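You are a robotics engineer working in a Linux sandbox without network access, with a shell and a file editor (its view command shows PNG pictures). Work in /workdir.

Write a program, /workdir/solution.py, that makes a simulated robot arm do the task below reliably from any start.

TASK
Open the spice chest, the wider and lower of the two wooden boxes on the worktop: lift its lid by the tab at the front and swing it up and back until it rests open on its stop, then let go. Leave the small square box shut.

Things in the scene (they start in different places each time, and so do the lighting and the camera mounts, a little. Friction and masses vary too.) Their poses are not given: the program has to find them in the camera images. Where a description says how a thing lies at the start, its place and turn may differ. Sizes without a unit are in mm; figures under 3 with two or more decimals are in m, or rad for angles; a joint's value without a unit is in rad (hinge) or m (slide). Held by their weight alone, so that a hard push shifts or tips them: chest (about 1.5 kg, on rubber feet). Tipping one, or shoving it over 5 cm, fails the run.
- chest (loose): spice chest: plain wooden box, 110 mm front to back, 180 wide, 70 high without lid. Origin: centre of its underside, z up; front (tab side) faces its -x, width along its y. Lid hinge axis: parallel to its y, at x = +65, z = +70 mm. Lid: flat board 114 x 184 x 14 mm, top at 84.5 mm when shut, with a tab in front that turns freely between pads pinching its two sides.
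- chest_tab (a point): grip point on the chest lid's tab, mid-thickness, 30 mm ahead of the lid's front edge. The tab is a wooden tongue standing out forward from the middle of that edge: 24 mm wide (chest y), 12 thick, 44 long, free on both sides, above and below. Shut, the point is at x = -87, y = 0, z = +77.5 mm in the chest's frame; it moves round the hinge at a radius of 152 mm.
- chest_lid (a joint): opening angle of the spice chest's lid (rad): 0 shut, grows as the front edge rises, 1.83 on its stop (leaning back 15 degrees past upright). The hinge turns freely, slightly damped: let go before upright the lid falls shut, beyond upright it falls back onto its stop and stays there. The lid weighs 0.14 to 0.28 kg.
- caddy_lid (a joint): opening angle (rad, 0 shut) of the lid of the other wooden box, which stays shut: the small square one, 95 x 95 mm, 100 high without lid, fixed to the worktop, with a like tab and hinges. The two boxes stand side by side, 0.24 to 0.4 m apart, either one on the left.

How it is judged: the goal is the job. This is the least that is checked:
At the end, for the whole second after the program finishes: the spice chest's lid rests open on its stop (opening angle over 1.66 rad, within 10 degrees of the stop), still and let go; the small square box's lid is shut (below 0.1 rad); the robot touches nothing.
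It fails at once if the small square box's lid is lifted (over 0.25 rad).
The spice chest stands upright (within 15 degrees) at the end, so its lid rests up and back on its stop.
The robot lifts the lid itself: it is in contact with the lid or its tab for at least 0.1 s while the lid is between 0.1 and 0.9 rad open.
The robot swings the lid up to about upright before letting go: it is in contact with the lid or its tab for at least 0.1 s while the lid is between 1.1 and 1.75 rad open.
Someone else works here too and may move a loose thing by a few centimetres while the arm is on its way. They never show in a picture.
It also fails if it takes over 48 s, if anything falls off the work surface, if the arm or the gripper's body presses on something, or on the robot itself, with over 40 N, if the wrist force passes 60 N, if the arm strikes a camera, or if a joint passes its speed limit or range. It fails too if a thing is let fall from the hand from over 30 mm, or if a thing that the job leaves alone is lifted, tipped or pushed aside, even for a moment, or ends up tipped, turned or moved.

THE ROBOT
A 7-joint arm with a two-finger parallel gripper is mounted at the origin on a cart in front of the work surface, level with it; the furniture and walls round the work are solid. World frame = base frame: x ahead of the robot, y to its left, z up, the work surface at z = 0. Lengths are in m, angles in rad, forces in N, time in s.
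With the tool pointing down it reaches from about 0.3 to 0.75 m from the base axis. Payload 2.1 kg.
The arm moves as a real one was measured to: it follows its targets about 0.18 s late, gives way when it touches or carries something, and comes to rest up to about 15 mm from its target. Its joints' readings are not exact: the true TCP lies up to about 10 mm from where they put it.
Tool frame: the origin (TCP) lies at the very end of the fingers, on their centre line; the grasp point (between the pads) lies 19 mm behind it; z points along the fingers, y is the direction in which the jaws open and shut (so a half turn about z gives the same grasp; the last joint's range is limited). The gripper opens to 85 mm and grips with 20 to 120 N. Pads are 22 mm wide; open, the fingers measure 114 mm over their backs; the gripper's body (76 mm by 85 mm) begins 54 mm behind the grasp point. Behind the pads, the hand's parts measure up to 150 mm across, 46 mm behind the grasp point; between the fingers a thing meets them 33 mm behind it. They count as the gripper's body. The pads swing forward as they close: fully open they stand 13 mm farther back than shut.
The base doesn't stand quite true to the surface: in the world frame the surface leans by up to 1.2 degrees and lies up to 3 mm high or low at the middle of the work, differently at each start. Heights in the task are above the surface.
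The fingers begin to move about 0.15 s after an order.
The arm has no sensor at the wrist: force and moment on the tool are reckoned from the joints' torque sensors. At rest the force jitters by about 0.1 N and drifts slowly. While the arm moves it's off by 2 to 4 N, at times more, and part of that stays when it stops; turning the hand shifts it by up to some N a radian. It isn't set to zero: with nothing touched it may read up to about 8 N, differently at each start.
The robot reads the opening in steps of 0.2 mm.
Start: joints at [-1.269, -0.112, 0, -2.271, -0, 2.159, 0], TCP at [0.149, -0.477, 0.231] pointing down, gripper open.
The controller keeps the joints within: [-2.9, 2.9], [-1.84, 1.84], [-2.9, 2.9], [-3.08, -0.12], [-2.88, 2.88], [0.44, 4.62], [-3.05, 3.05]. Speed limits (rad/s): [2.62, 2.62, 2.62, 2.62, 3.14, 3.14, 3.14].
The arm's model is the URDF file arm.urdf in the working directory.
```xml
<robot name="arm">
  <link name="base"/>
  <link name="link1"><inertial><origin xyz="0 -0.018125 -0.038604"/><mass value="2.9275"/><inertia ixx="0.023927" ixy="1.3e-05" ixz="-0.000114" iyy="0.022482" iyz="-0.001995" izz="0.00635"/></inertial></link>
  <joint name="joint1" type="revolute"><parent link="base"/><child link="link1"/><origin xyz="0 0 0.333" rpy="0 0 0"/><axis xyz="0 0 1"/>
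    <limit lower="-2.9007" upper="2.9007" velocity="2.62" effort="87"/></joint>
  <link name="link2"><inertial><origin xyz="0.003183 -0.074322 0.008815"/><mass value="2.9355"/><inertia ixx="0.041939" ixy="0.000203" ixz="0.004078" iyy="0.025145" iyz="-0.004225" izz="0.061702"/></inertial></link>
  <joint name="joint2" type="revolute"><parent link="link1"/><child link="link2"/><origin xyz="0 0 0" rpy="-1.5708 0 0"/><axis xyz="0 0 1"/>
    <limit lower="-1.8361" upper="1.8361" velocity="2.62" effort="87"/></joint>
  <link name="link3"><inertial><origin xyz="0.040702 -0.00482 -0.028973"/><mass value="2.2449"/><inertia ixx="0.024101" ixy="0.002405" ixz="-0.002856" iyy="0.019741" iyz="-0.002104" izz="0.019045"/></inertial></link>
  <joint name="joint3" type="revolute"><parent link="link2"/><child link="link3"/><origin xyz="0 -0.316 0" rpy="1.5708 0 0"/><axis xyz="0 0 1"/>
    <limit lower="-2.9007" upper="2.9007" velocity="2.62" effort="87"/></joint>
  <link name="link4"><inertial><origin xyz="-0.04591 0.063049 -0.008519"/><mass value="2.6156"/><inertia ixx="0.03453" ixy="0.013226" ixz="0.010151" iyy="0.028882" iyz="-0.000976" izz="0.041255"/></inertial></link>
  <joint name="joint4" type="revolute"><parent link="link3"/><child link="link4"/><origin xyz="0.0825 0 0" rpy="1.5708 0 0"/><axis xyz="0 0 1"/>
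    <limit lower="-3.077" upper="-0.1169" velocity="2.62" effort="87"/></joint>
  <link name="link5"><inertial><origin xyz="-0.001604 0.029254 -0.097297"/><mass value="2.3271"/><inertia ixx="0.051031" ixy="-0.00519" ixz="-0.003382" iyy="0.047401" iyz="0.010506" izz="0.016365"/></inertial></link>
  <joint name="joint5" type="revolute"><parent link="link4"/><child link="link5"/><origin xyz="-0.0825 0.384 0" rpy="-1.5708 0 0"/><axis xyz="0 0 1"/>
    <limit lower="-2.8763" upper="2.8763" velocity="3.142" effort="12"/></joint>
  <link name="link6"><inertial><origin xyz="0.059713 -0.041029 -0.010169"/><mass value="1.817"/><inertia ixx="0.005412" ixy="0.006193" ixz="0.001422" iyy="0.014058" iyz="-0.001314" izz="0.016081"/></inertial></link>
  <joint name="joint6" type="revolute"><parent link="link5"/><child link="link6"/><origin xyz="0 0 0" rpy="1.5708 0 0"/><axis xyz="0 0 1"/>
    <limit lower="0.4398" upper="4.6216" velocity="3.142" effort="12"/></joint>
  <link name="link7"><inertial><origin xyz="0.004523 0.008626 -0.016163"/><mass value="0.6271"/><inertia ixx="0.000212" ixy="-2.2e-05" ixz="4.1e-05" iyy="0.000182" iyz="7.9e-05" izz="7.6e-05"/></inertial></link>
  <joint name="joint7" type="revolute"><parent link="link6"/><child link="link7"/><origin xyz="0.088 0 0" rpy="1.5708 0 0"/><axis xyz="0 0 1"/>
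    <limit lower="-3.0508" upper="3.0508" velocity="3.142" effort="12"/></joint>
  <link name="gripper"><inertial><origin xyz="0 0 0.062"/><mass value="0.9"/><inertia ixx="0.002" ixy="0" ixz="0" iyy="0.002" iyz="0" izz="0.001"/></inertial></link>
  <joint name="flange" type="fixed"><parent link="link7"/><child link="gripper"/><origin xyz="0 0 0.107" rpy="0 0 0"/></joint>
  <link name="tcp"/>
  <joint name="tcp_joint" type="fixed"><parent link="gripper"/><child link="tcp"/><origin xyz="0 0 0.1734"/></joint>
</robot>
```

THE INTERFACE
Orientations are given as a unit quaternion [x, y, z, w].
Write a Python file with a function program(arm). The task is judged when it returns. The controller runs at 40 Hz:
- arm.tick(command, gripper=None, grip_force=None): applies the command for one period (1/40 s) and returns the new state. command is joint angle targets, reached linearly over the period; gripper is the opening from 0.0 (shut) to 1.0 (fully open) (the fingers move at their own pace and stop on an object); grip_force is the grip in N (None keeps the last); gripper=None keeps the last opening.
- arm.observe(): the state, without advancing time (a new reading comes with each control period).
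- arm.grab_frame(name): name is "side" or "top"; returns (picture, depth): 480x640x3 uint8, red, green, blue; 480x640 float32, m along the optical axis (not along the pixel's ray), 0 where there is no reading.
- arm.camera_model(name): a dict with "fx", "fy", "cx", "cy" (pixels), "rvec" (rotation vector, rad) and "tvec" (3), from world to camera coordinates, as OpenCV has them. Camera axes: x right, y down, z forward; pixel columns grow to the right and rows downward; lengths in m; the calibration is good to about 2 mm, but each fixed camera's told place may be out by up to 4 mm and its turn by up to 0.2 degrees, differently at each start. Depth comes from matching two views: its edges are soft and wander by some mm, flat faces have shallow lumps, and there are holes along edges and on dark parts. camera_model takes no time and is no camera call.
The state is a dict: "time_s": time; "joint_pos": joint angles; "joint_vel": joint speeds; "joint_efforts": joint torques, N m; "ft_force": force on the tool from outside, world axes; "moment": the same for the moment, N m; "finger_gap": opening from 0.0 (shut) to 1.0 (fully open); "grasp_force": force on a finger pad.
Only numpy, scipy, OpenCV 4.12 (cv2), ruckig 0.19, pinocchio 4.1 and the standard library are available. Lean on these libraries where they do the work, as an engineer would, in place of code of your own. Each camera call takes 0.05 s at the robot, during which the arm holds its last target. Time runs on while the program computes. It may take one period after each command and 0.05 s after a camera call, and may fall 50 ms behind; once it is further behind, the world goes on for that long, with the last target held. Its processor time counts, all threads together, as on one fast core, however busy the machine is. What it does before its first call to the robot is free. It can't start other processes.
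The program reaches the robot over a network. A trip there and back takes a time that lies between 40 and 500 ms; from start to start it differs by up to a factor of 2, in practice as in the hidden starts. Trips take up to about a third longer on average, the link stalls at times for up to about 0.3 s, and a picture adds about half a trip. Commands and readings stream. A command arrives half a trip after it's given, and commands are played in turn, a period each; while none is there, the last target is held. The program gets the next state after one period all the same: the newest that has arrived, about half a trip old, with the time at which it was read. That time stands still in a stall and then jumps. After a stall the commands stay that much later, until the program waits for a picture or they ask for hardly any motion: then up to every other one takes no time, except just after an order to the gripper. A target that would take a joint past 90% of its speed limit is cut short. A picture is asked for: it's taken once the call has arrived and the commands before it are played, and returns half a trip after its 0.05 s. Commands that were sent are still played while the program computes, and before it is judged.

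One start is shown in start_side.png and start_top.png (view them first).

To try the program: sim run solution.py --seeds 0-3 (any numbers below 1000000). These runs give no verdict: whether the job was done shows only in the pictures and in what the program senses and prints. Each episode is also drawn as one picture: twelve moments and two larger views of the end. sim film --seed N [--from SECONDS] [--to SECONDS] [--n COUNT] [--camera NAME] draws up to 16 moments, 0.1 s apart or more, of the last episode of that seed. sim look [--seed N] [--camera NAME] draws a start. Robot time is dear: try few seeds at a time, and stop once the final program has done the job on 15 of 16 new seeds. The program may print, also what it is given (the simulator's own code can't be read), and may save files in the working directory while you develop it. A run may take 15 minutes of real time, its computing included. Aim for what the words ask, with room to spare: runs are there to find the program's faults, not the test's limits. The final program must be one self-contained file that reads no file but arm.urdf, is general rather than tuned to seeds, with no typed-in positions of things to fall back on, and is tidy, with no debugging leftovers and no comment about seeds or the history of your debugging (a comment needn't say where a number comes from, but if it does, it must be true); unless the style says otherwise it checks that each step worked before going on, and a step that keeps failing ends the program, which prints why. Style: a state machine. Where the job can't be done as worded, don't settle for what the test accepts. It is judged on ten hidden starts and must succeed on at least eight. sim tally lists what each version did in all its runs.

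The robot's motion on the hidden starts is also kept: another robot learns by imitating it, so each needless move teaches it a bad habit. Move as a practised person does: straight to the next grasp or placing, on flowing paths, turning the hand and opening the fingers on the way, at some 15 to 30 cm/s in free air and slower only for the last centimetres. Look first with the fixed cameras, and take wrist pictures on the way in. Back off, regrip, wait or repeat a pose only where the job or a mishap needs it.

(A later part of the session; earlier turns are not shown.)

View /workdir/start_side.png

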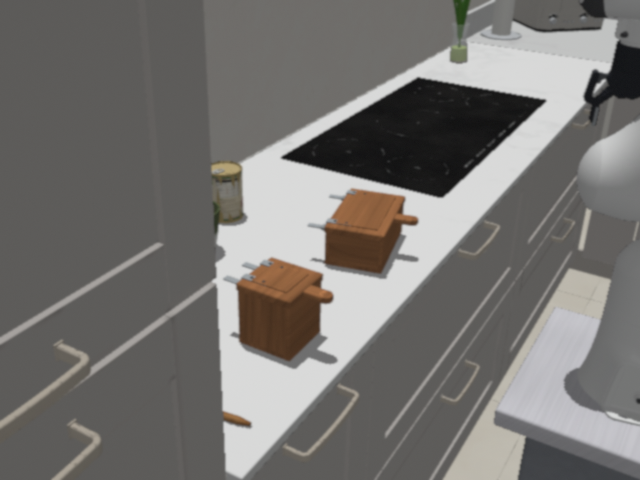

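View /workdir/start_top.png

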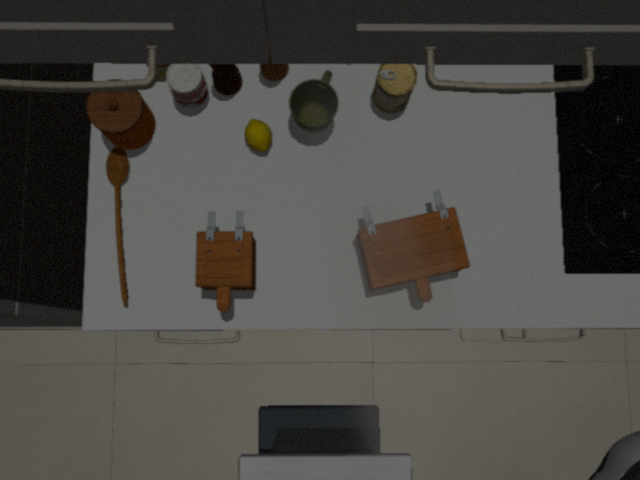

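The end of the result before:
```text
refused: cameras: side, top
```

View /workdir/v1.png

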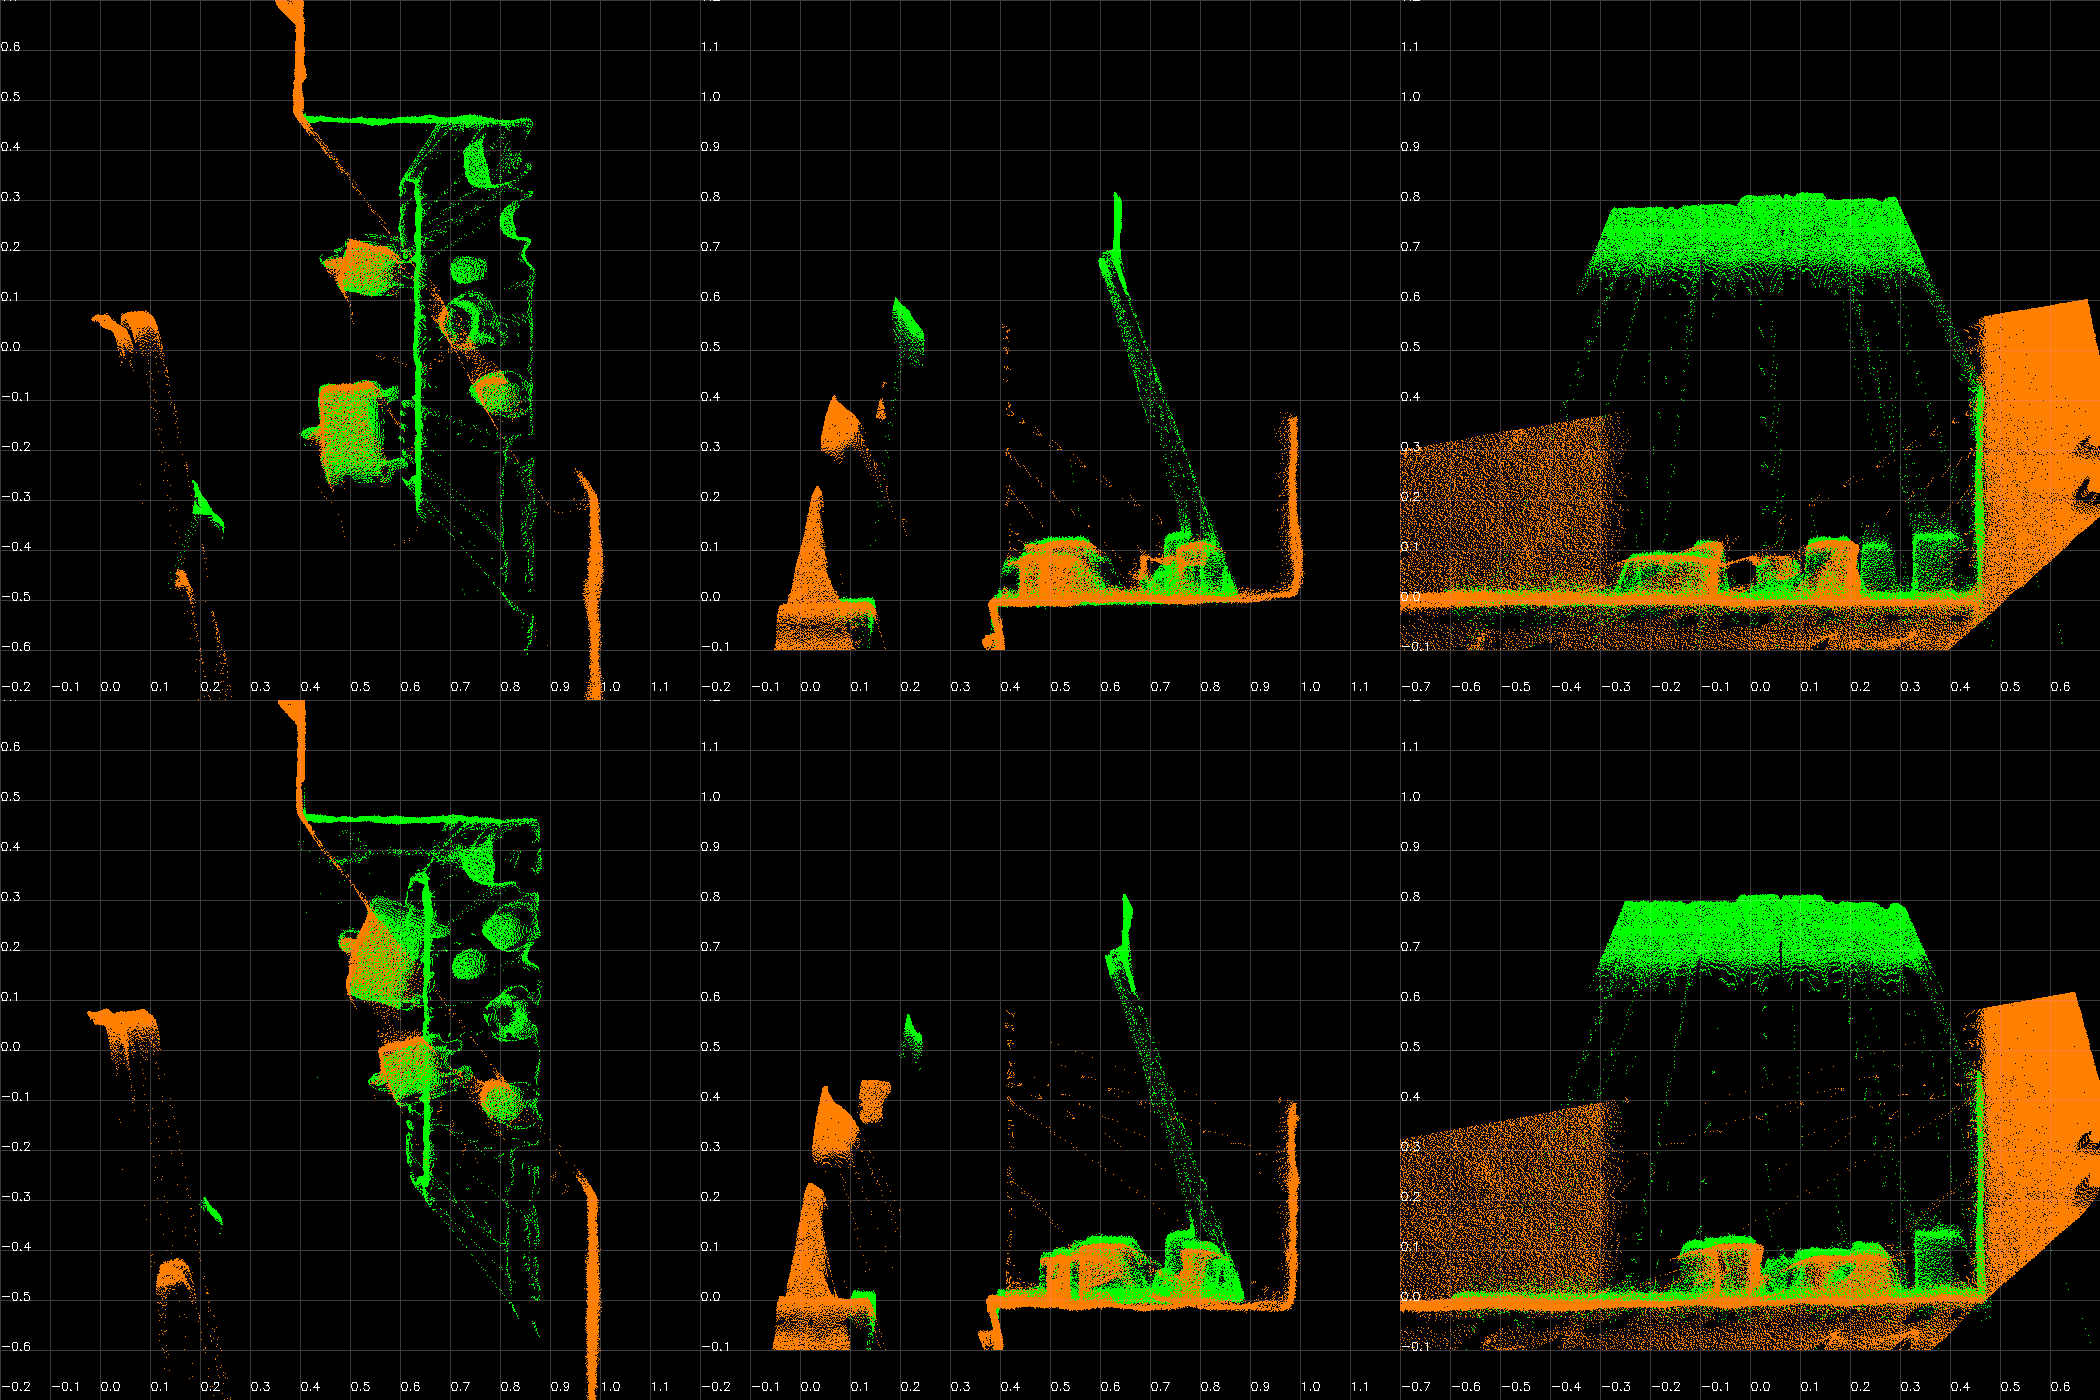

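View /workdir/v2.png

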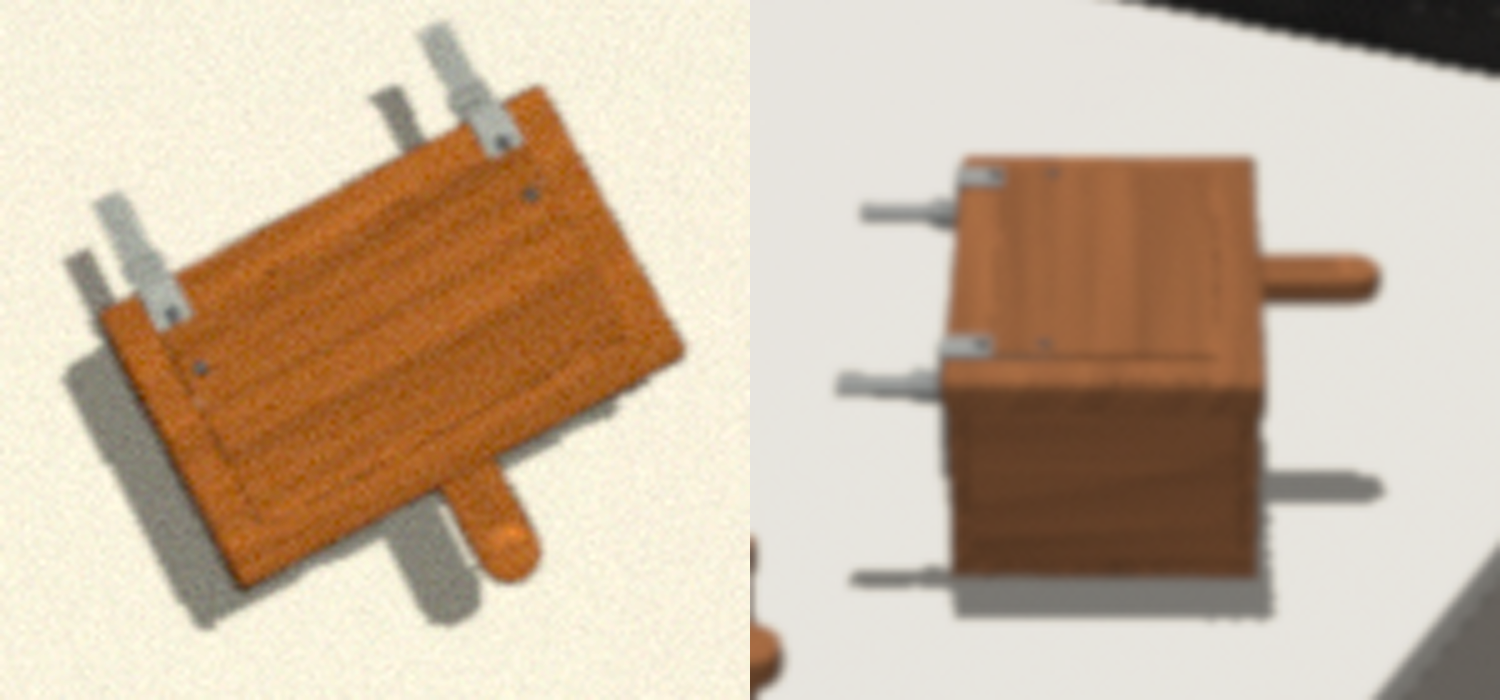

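```bash
cd /workdir; cat > percep.py <<'E'
import cv2
import numpy as np
import pinocchio as pin
from scipy.optimize import least_squares
from scipy.spatial.transform import Rotation

cv2.setNumThreads(1)

# The chest, in its own frame.
BODY_HALF = (0.055, 0.090)
LID_HALF = (0.057, 0.092)
LID_BOTTOM, LID_TOP = 0.0705, 0.0845
HINGE = np.array([0.065, 0.0, 0.070])
TAB = np.array([-0.087, 0.0, 0.0775])
TAB_TIP_X, TAB_WIDTH, TAB_THICKNESS = -0.101, 0.024, 0.012
STOP_ANGLE = 1.83

WORK_X, WORK_Y = (0.30, 0.85), (-0.50, 0.50)


def rot_y(angle):
    return pin.rpy.rpyToMatrix(0.0, angle, 0.0)


def rot_z(angle):
    return pin.rpy.rpyToMatrix(0.0, 0.0, angle)


def unit(v):
    return v / np.linalg.norm(v, axis=-1, keepdims=True)


def sample(image, pixels):
    """Bilinear samples of an image at an (m, n, 2) array of pixel positions."""
    return cv2.remap(image, pixels.astype(np.float32), None, cv2.INTER_LINEAR)


class View:
    """One picture from a fixed camera, with its geometry."""

    def __init__(self, arm, name):
        self.model = arm.camera_model(name)
        picture, self.depth = arm.grab_frame(name)
        self.picture = picture.astype(np.float32)
        self.R = Rotation.from_rotvec(np.ravel(self.model["rvec"])).as_matrix()
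        self.t = np.ravel(self.model["tvec"])
        self.focal = np.array([self.model["fx"], self.model["fy"]])
        self.centre = np.array([self.model["cx"], self.model["cy"]])

    def project(self, points):
        local = points @ self.R.T + self.t
        return local[..., :2] / local[..., 2:] * self.focal + self.centre

    def points_at(self, pixels):
        """World points that the depth image holds at these pixels, NaN where it has none."""
        depth = cv2.remap(self.depth, pixels.astype(np.float32), None, cv2.INTER_NEAREST)
        depth = np.where(depth > 0, depth, np.nan)[..., None]
        return (np.concatenate([(pixels - self.centre) / self.focal * depth, depth], -1) - self.t) @ self.R


class Worktop:
    """The plane and the colour of the work surface."""

    def __init__(self, view):
        pixels = np.dstack(np.meshgrid(np.arange(0, 640, 5), np.arange(0, 480, 5)))
        points = view.points_at(pixels).reshape(-1, 3)
        colours = sample(view.picture, pixels).reshape(-1, 3)
        near = ((points[:, 0] > WORK_X[0]) & (points[:, 0] < WORK_X[1])
                & (points[:, 1] > WORK_Y[0]) & (points[:, 1] < WORK_Y[1]))
        points, colours = points[near], colours[near]
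        basis = np.c_[points[:, :2], np.ones(len(points))]
        self.plane = np.zeros(3)
        for tolerance in (0.03, 0.015, 0.008, 0.006):
            on = np.abs(basis @ self.plane - points[:, 2]) < tolerance
            self.plane = np.linalg.lstsq(basis[on], points[on, 2], rcond=None)[0]
        self.white = np.median(colours[on], axis=0).astype(np.float32)
        normal = unit(np.r_[-self.plane[:2], 1.0])
        self.lean = pin.exp3(np.cross([0.0, 0.0, 1.0], normal))

    def z(self, xy):
        return xy @ self.plane[:2] + self.plane[2]

    def height(self, points):
        return points[..., 2] - self.z(points[..., :2])

    def woodiness(self, colours):
        """About 0 on anything grey or black, shadows included, and about 0.5 on the wood."""
        colours = colours / self.white
        red, blue = colours[..., 0], colours[..., 2]
        return (red - blue) / (red + blue + 0.15)


class Chest:
    """A pose of the chest standing on the worktop."""

    def __init__(self, worktop, x, y, yaw):
        self.pose = np.array([x, y, yaw])
        self.origin = np.array([x, y, worktop.z(self.pose[:2])])
        self.R = worktop.lean @ rot_z(yaw)

    def to_world(self, points):
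        return points @ self.R.T + self.origin

    def lid_to_world(self, points, angle):
        """Where points of the shut lid are once it's open by the angle."""
        return self.to_world((points - HINGE) @ rot_y(angle).T + HINGE)


def search_chest(view, worktop, yaws, cell=0.004):
    """Rough (x, y, yaw): where the shut lid's shape best matches the wood seen at its height."""
    xy = np.dstack(np.meshgrid(np.arange(*WORK_X, cell), np.arange(*WORK_Y, cell), indexing="ij"))
    pixels = view.project(np.dstack([xy, worktop.z(xy) + LID_TOP]))
    above = worktop.height(view.points_at(pixels)) - LID_TOP
    wood = worktop.woodiness(sample(view.picture, pixels)) > WOOD
    evidence = np.zeros(above.shape, np.float32)
    evidence[wood & (np.abs(above) < 0.015)] = 1.0
    evidence[(above < -0.03) | (wood & (above > 0.02))] = -1.0

    reach = np.arange(-32, 33) * cell
    dx, dy = np.meshgrid(reach, reach, indexing="ij")
    best = (-np.inf, None)
    for yaw in yaws:
        x, y = dx * np.cos(yaw) + dy * np.sin(yaw), np.abs(dy * np.cos(yaw) - dx * np.sin(yaw))
        lid = np.maximum(np.abs(x) - LID_HALF[0], y - LID_HALF[1])
        tab = np.maximum.reduce([TAB_TIP_X - x, x, y - TAB_WIDTH / 2])
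        outside = np.minimum(lid, tab)
        template = np.clip(-outside / cell, -1, 1) * (outside < 0.02)
        template = (template / template.clip(0).sum()).astype(np.float32)
        _, score, _, (col, row) = cv2.minMaxLoc(cv2.filter2D(evidence, -1, template))
        if score > best[0]:
            best = (score, np.r_[xy[row, col], yaw])
    return best


WOOD = 0.2


def outline_candidates():
    """Points round the shut chest, each at three levels (the outermost makes the outline), and their normals."""
    points, normals = [], []
    for axis, spots in ((0, np.linspace(-0.08, 0.08, 33)), (1, np.linspace(-0.045, 0.045, 19))):
        for sign in (-1, 1):
            for spot in spots:
                if axis == 0 and sign < 0 and abs(spot) < TAB_WIDTH:
                    continue
                normal, along = sign * np.eye(3)[axis], spot * np.eye(3)[1 - axis]
                points.append([along + half[axis] * normal + [0, 0, z] for half, z in
                               ((LID_HALF, LID_TOP), (LID_HALF, LID_BOTTOM), (BODY_HALF, 0.003))])
                normals.append(normal)
    return np.array(points), np.array(normals)


def refine_chest(view, worktop, pose):
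    """Fits the chest's outline to the edges of the wood. Returns the Chest, or None for a poor fit."""
    levels, normals = outline_candidates()
    rows = np.arange(len(levels))
    for span in (6.0, 3.0):
        chest = Chest(worktop, *pose)
        pixels = view.project(chest.to_world(levels))
        outward = unit(view.project(chest.to_world(levels[:, 0] + 0.01 * normals)) - pixels[:, 0])
        level = np.einsum("nlk,nk->nl", pixels, outward).argmax(1)
        points, pixels = levels[rows, level], pixels[rows, level]

        steps = np.arange(-span - 2, span + 2.1, 0.5)
        colours = sample(view.picture, pixels[:, None] + steps[:, None] * outward[:, None])
        wood = cv2.blur(worktop.woodiness(colours), (3, 1))
        inner, outer = wood[:, :3].mean(1), wood[:, -3:].mean(1)
        clear = (inner > WOOD) & (outer < WOOD / 2) & ((colours[:, -3:] / worktop.white).mean((1, 2)) > 0.35)
        if min((clear & (normals[:, axis] != 0)).sum() for axis in (0, 1)) < 10:
            return None
        edge = steps[0] - 0.25 + 0.5 * (wood > (inner + outer)[:, None] / 2).sum(1)
        seen = pixels + edge[:, None] * outward

        def misfit(p):
            shown = view.project(Chest(worktop, *p[:3]).to_world(points))
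            gaps = (((shown - seen) * outward).sum(1) + p[3])[clear]
            return np.r_[gaps, 2 * p[3]]

        fit = least_squares(misfit, np.r_[pose, 0.0], loss="soft_l1", f_scale=0.5,
                            x_scale=[0.002, 0.002, 0.02, 1.0], ftol=1e-3)
        pose = fit.x[:3]
    print(clear.sum(), fit.x, np.median(np.abs(fit.fun)))
    return Chest(worktop, *pose) if np.median(np.abs(fit.fun)) < 1.0 else None
E
cat > t1.py <<'E'
from percep import *
import pickle,glob,time
class A:
    def __init__(s,d,i=0): s.d=d;s.i=i
    def camera_model(s,n): return s.d[n+'_m']
    def grab_frame(s,n): return s.d[n][s.i]
if __name__=="__main__":
  tiles=[]
  for f in sorted(glob.glob('data/c*.pkl')):
    d=pickle.load(open(f,'rb'))
    for i in (0,1):
        t=time.time();v=View(A(d,i),'top');w=Worktop(v);t1=time.time()
        sc,p=search_chest(v,w,np.radians(np.arange(-60,61,5)));t2=time.time()
        c=refine_chest(v,w,p);print(sc,p,w.plane,w.z(np.array([.55,0])),t1-t,t2-t1,time.time()-t2)
    ws=Worktop(View(A(d,i),'side'));print('side',ws.plane,ws.z(np.array([.55,0])))
    o=v.project(c.origin).astype(int)-80
    im=cv2.resize((v.picture/v.white*220).clip(0,255).astype('u1')[o[1]:o[1]+160,o[0]:o[0]+160,::-1],None,fx=4,fy=4,interpolation=cv2.INTER_CUBIC)
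    for q in v.project(c.to_world(np.r_[outline_candidates()[0][:,0],[TAB],[[TAB_TIP_X,0,TAB[2]]]])): cv2.circle(im,tuple(((q-o+.5)*4).astype(int)),1,(255,0,0),-1)
    tiles.append(im)
  cv2.imwrite('v1.png',np.vstack([np.hstack(tiles[:3]),np.hstack(tiles[3:])]))
E
python t1.py
```

View /workdir/v1.png

```text
87 [ 0.50033113 -0.16053076  0.07429882 -1.22873178] 0.053052928475660455
1.4494435787200928 [ 0.5        -0.16        0.08726646] [ 0.02002177  0.00286924 -0.00892647] 0.002085507045604982 0.013749361038208008 0.07960915565490723 0.01491236686706543
88 [ 0.50012662 -0.16040387  0.07655057 -1.2234218 ] 0.04901290285500681
1.4355396032333374 [ 0.496      -0.16        0.08726646] [ 0.0173086   0.00266972 -0.00696545] 0.0025542851856402565 0.006531476974487305 0.07273197174072266 0.011744499206542969
side [ 0.02433535 -0.00042732 -0.01498331] -0.0015988707863641219
Traceback (most recent call last):
  File "/workdir/t1.py", line 17, in <module>
    im=cv2.resize((v.picture/v.white*220).clip(0,255).astype('u1')[o[1]:o[1]+160,o[0]:o[0]+160,::-1],None,fx=4,fy=4,interpolation=cv2.INTER_CUBIC)
                             ^^^^^^^
AttributeError: 'View' object has no attribute 'white'
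```

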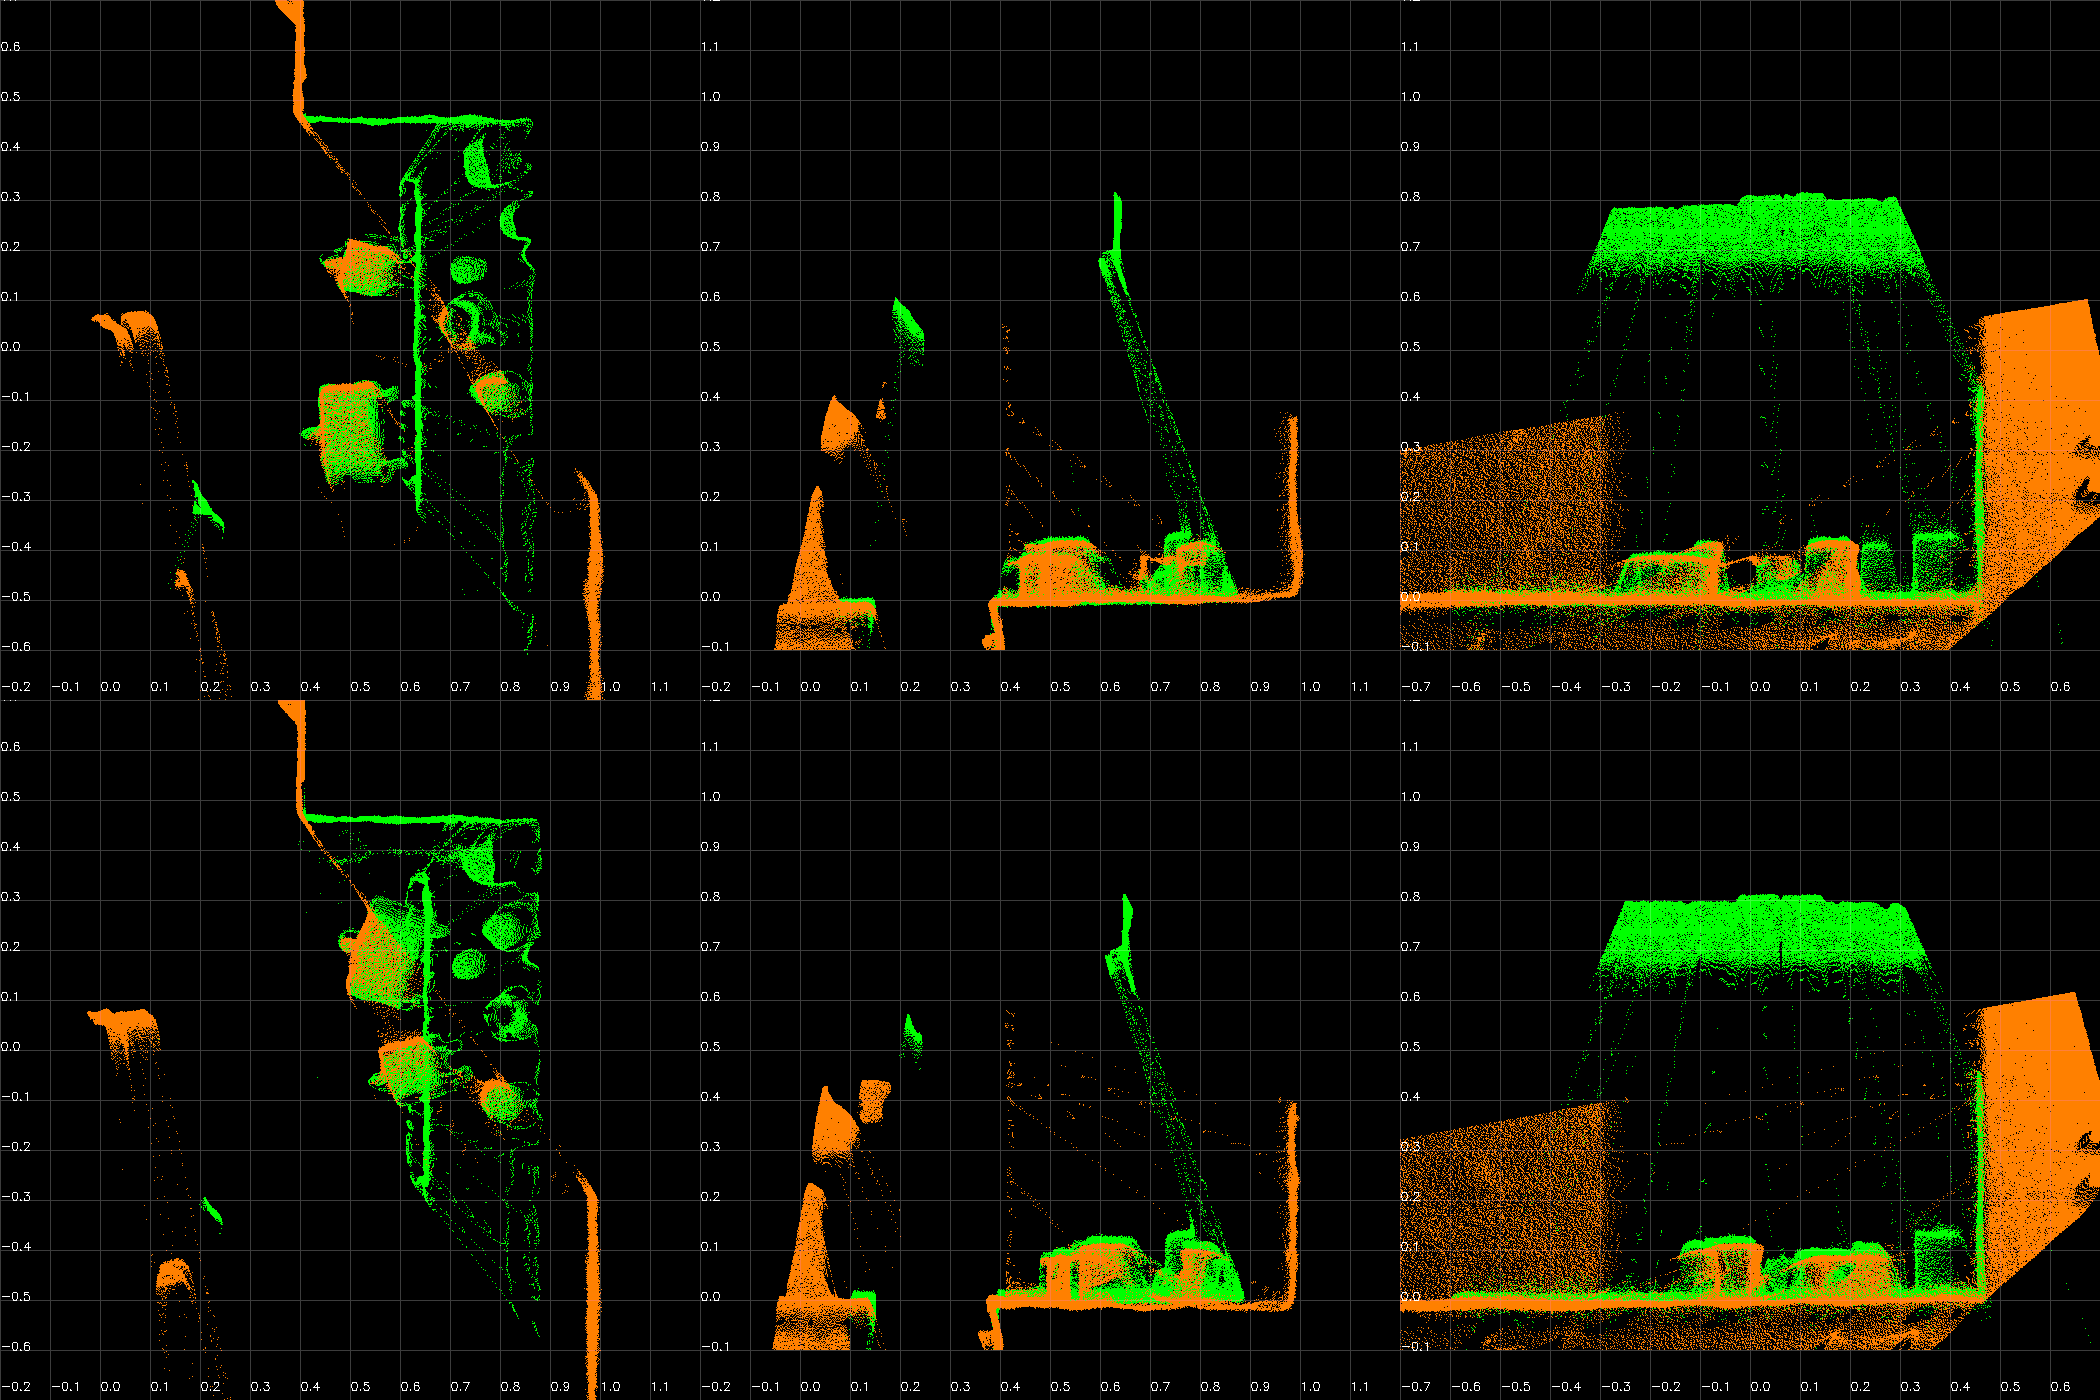

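```bash
cd /workdir; sed -i 's/v.picture\/v.white/v.picture\/w.white/' t1.py; python t1.py
```

View /workdir/v1.png

```text
87 [ 0.50033113 -0.16053076  0.07429882 -1.22873178] 0.053052928475660455
1.4494435787200928 [ 0.5        -0.16        0.08726646] [ 0.02002177  0.00286924 -0.00892647] 0.002085507045604982 0.007752418518066406 0.06102180480957031 0.012523651123046875
88 [ 0.50012662 -0.16040387  0.07655057 -1.2234218 ] 0.04901290285500681
1.4355396032333374 [ 0.496      -0.16        0.08726646] [ 0.0173086   0.00266972 -0.00696545] 0.0025542851856402565 0.00483250617980957 0.060674428939819336 0.00839543342590332
side [ 0.02433535 -0.00042732 -0.01498331] -0.0015988707863641219
89 [ 0.5878845   0.17147889 -0.24100982 -1.18200387] 0.09488511509912834
1.4696749448776245 [ 0.588       0.172      -0.17453293] [ 0.00798659  0.01593866 -0.00324782] 0.0011448085310437014 0.004551887512207031 0.06116294860839844 0.007972478866577148
88 [ 0.58800628  0.17146352 -0.24243851 -1.16227045] 0.0960711448375684
1.453995704650879 [ 0.588       0.168      -0.26179939] [ 0.00973396  0.01648478 -0.00409509] 0.0012585840912186083 0.002839803695678711 0.06119179725646973 0.010190010070800781
side [ 0.01751514  0.02213527 -0.01428054] -0.004647211480115758
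88 [ 0.53064704 -0.07159158  0.46808311 -0.80468088] 0.07489778778007683
1.500309944152832 [ 0.532      -0.072       0.43633231] [-0.01630399 -0.00058453  0.0066038 ] -0.002363392634941501 0.003958225250244141 0.06064295768737793 0.007452964782714844
88 [ 0.53074315 -0.07165471  0.46703208 -0.79436484] 0.0543083959713514
1.5217597484588623 [ 0.532      -0.072       0.43633231] [-0.01602439  0.00126368  0.00648606] -0.0023273524768533662 0.0029327869415283203 0.05693697929382324 0.007477283477783203
side [-0.00969957  0.00029223  0.00519106] -0.0001437060542707029
88 [ 0.57258806  0.18473448 -0.30318661 -1.19244341] 0.06687295230928325
1.4546517133712769 [ 0.572       0.184      -0.26179939] [0.00231444 0.01139061 0.00497208] 0.006245021394896017 0.004606485366821289 0.0838766098022461 0.017330646514892578
87 [ 0.57261363  0.18477305 -0.30053175 -1.18292125] 0.08029366473127564
1.4685137271881104 [ 0.572       0.184      -0.34906585] [0.00209278 0.01147828 0.00503082] 0.006181848412907098 0.0028939247131347656 0.07930898666381836 0.0111236572265625
side [ 0.00957965  0.01485111 -0.00952597] -0.004257166692711054
88 [ 0.56461991  0.24818012 -0.20109488 -0.96187421] 0.26301728379452594
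1.5110262632369995 [ 0.564       0.248      -0.17453293] [-0.01306582 -0.00345237  0.0038118 ] -0.0033744077961258907 0.005577802658081055 0.08265113830566406 0.011992454528808594
88 [ 0.56466135  0.24805364 -0.20228684 -0.94785978] 0.2616125769902201
1.4815977811813354 [ 0.564       0.248      -0.17453293] [-0.0106896  -0.0026446   0.00224758] -0.0036317034728521854 0.004945278167724609 0.0796504020690918 0.013738393783569336
side [-0.01222769 -0.0002891   0.01070286] 0.0039776268503333686
89 [ 0.56702448 -0.17142916 -0.08684374 -1.19080499] 0.07421774812829507
1.5110993385314941 [ 0.568      -0.172      -0.08726646] [ 0.00059586  0.01897587 -0.00562058] -0.005292858632571239 0.005728244781494141 0.07936978340148926 0.01271510124206543
89 [ 0.56710589 -0.17130808 -0.08652887 -1.21217225] 0.06400464557028795
1.4882495403289795 [ 0.568      -0.172      -0.08726646] [ 9.11852784e-05  1.93378977e-02 -5.25110946e-03] -0.005200957557563618 0.0043582916259765625 0.07956171035766602 0.01328587532043457
side [ 0.00527125  0.01911094 -0.00124975] 0.0016494345891297439
```

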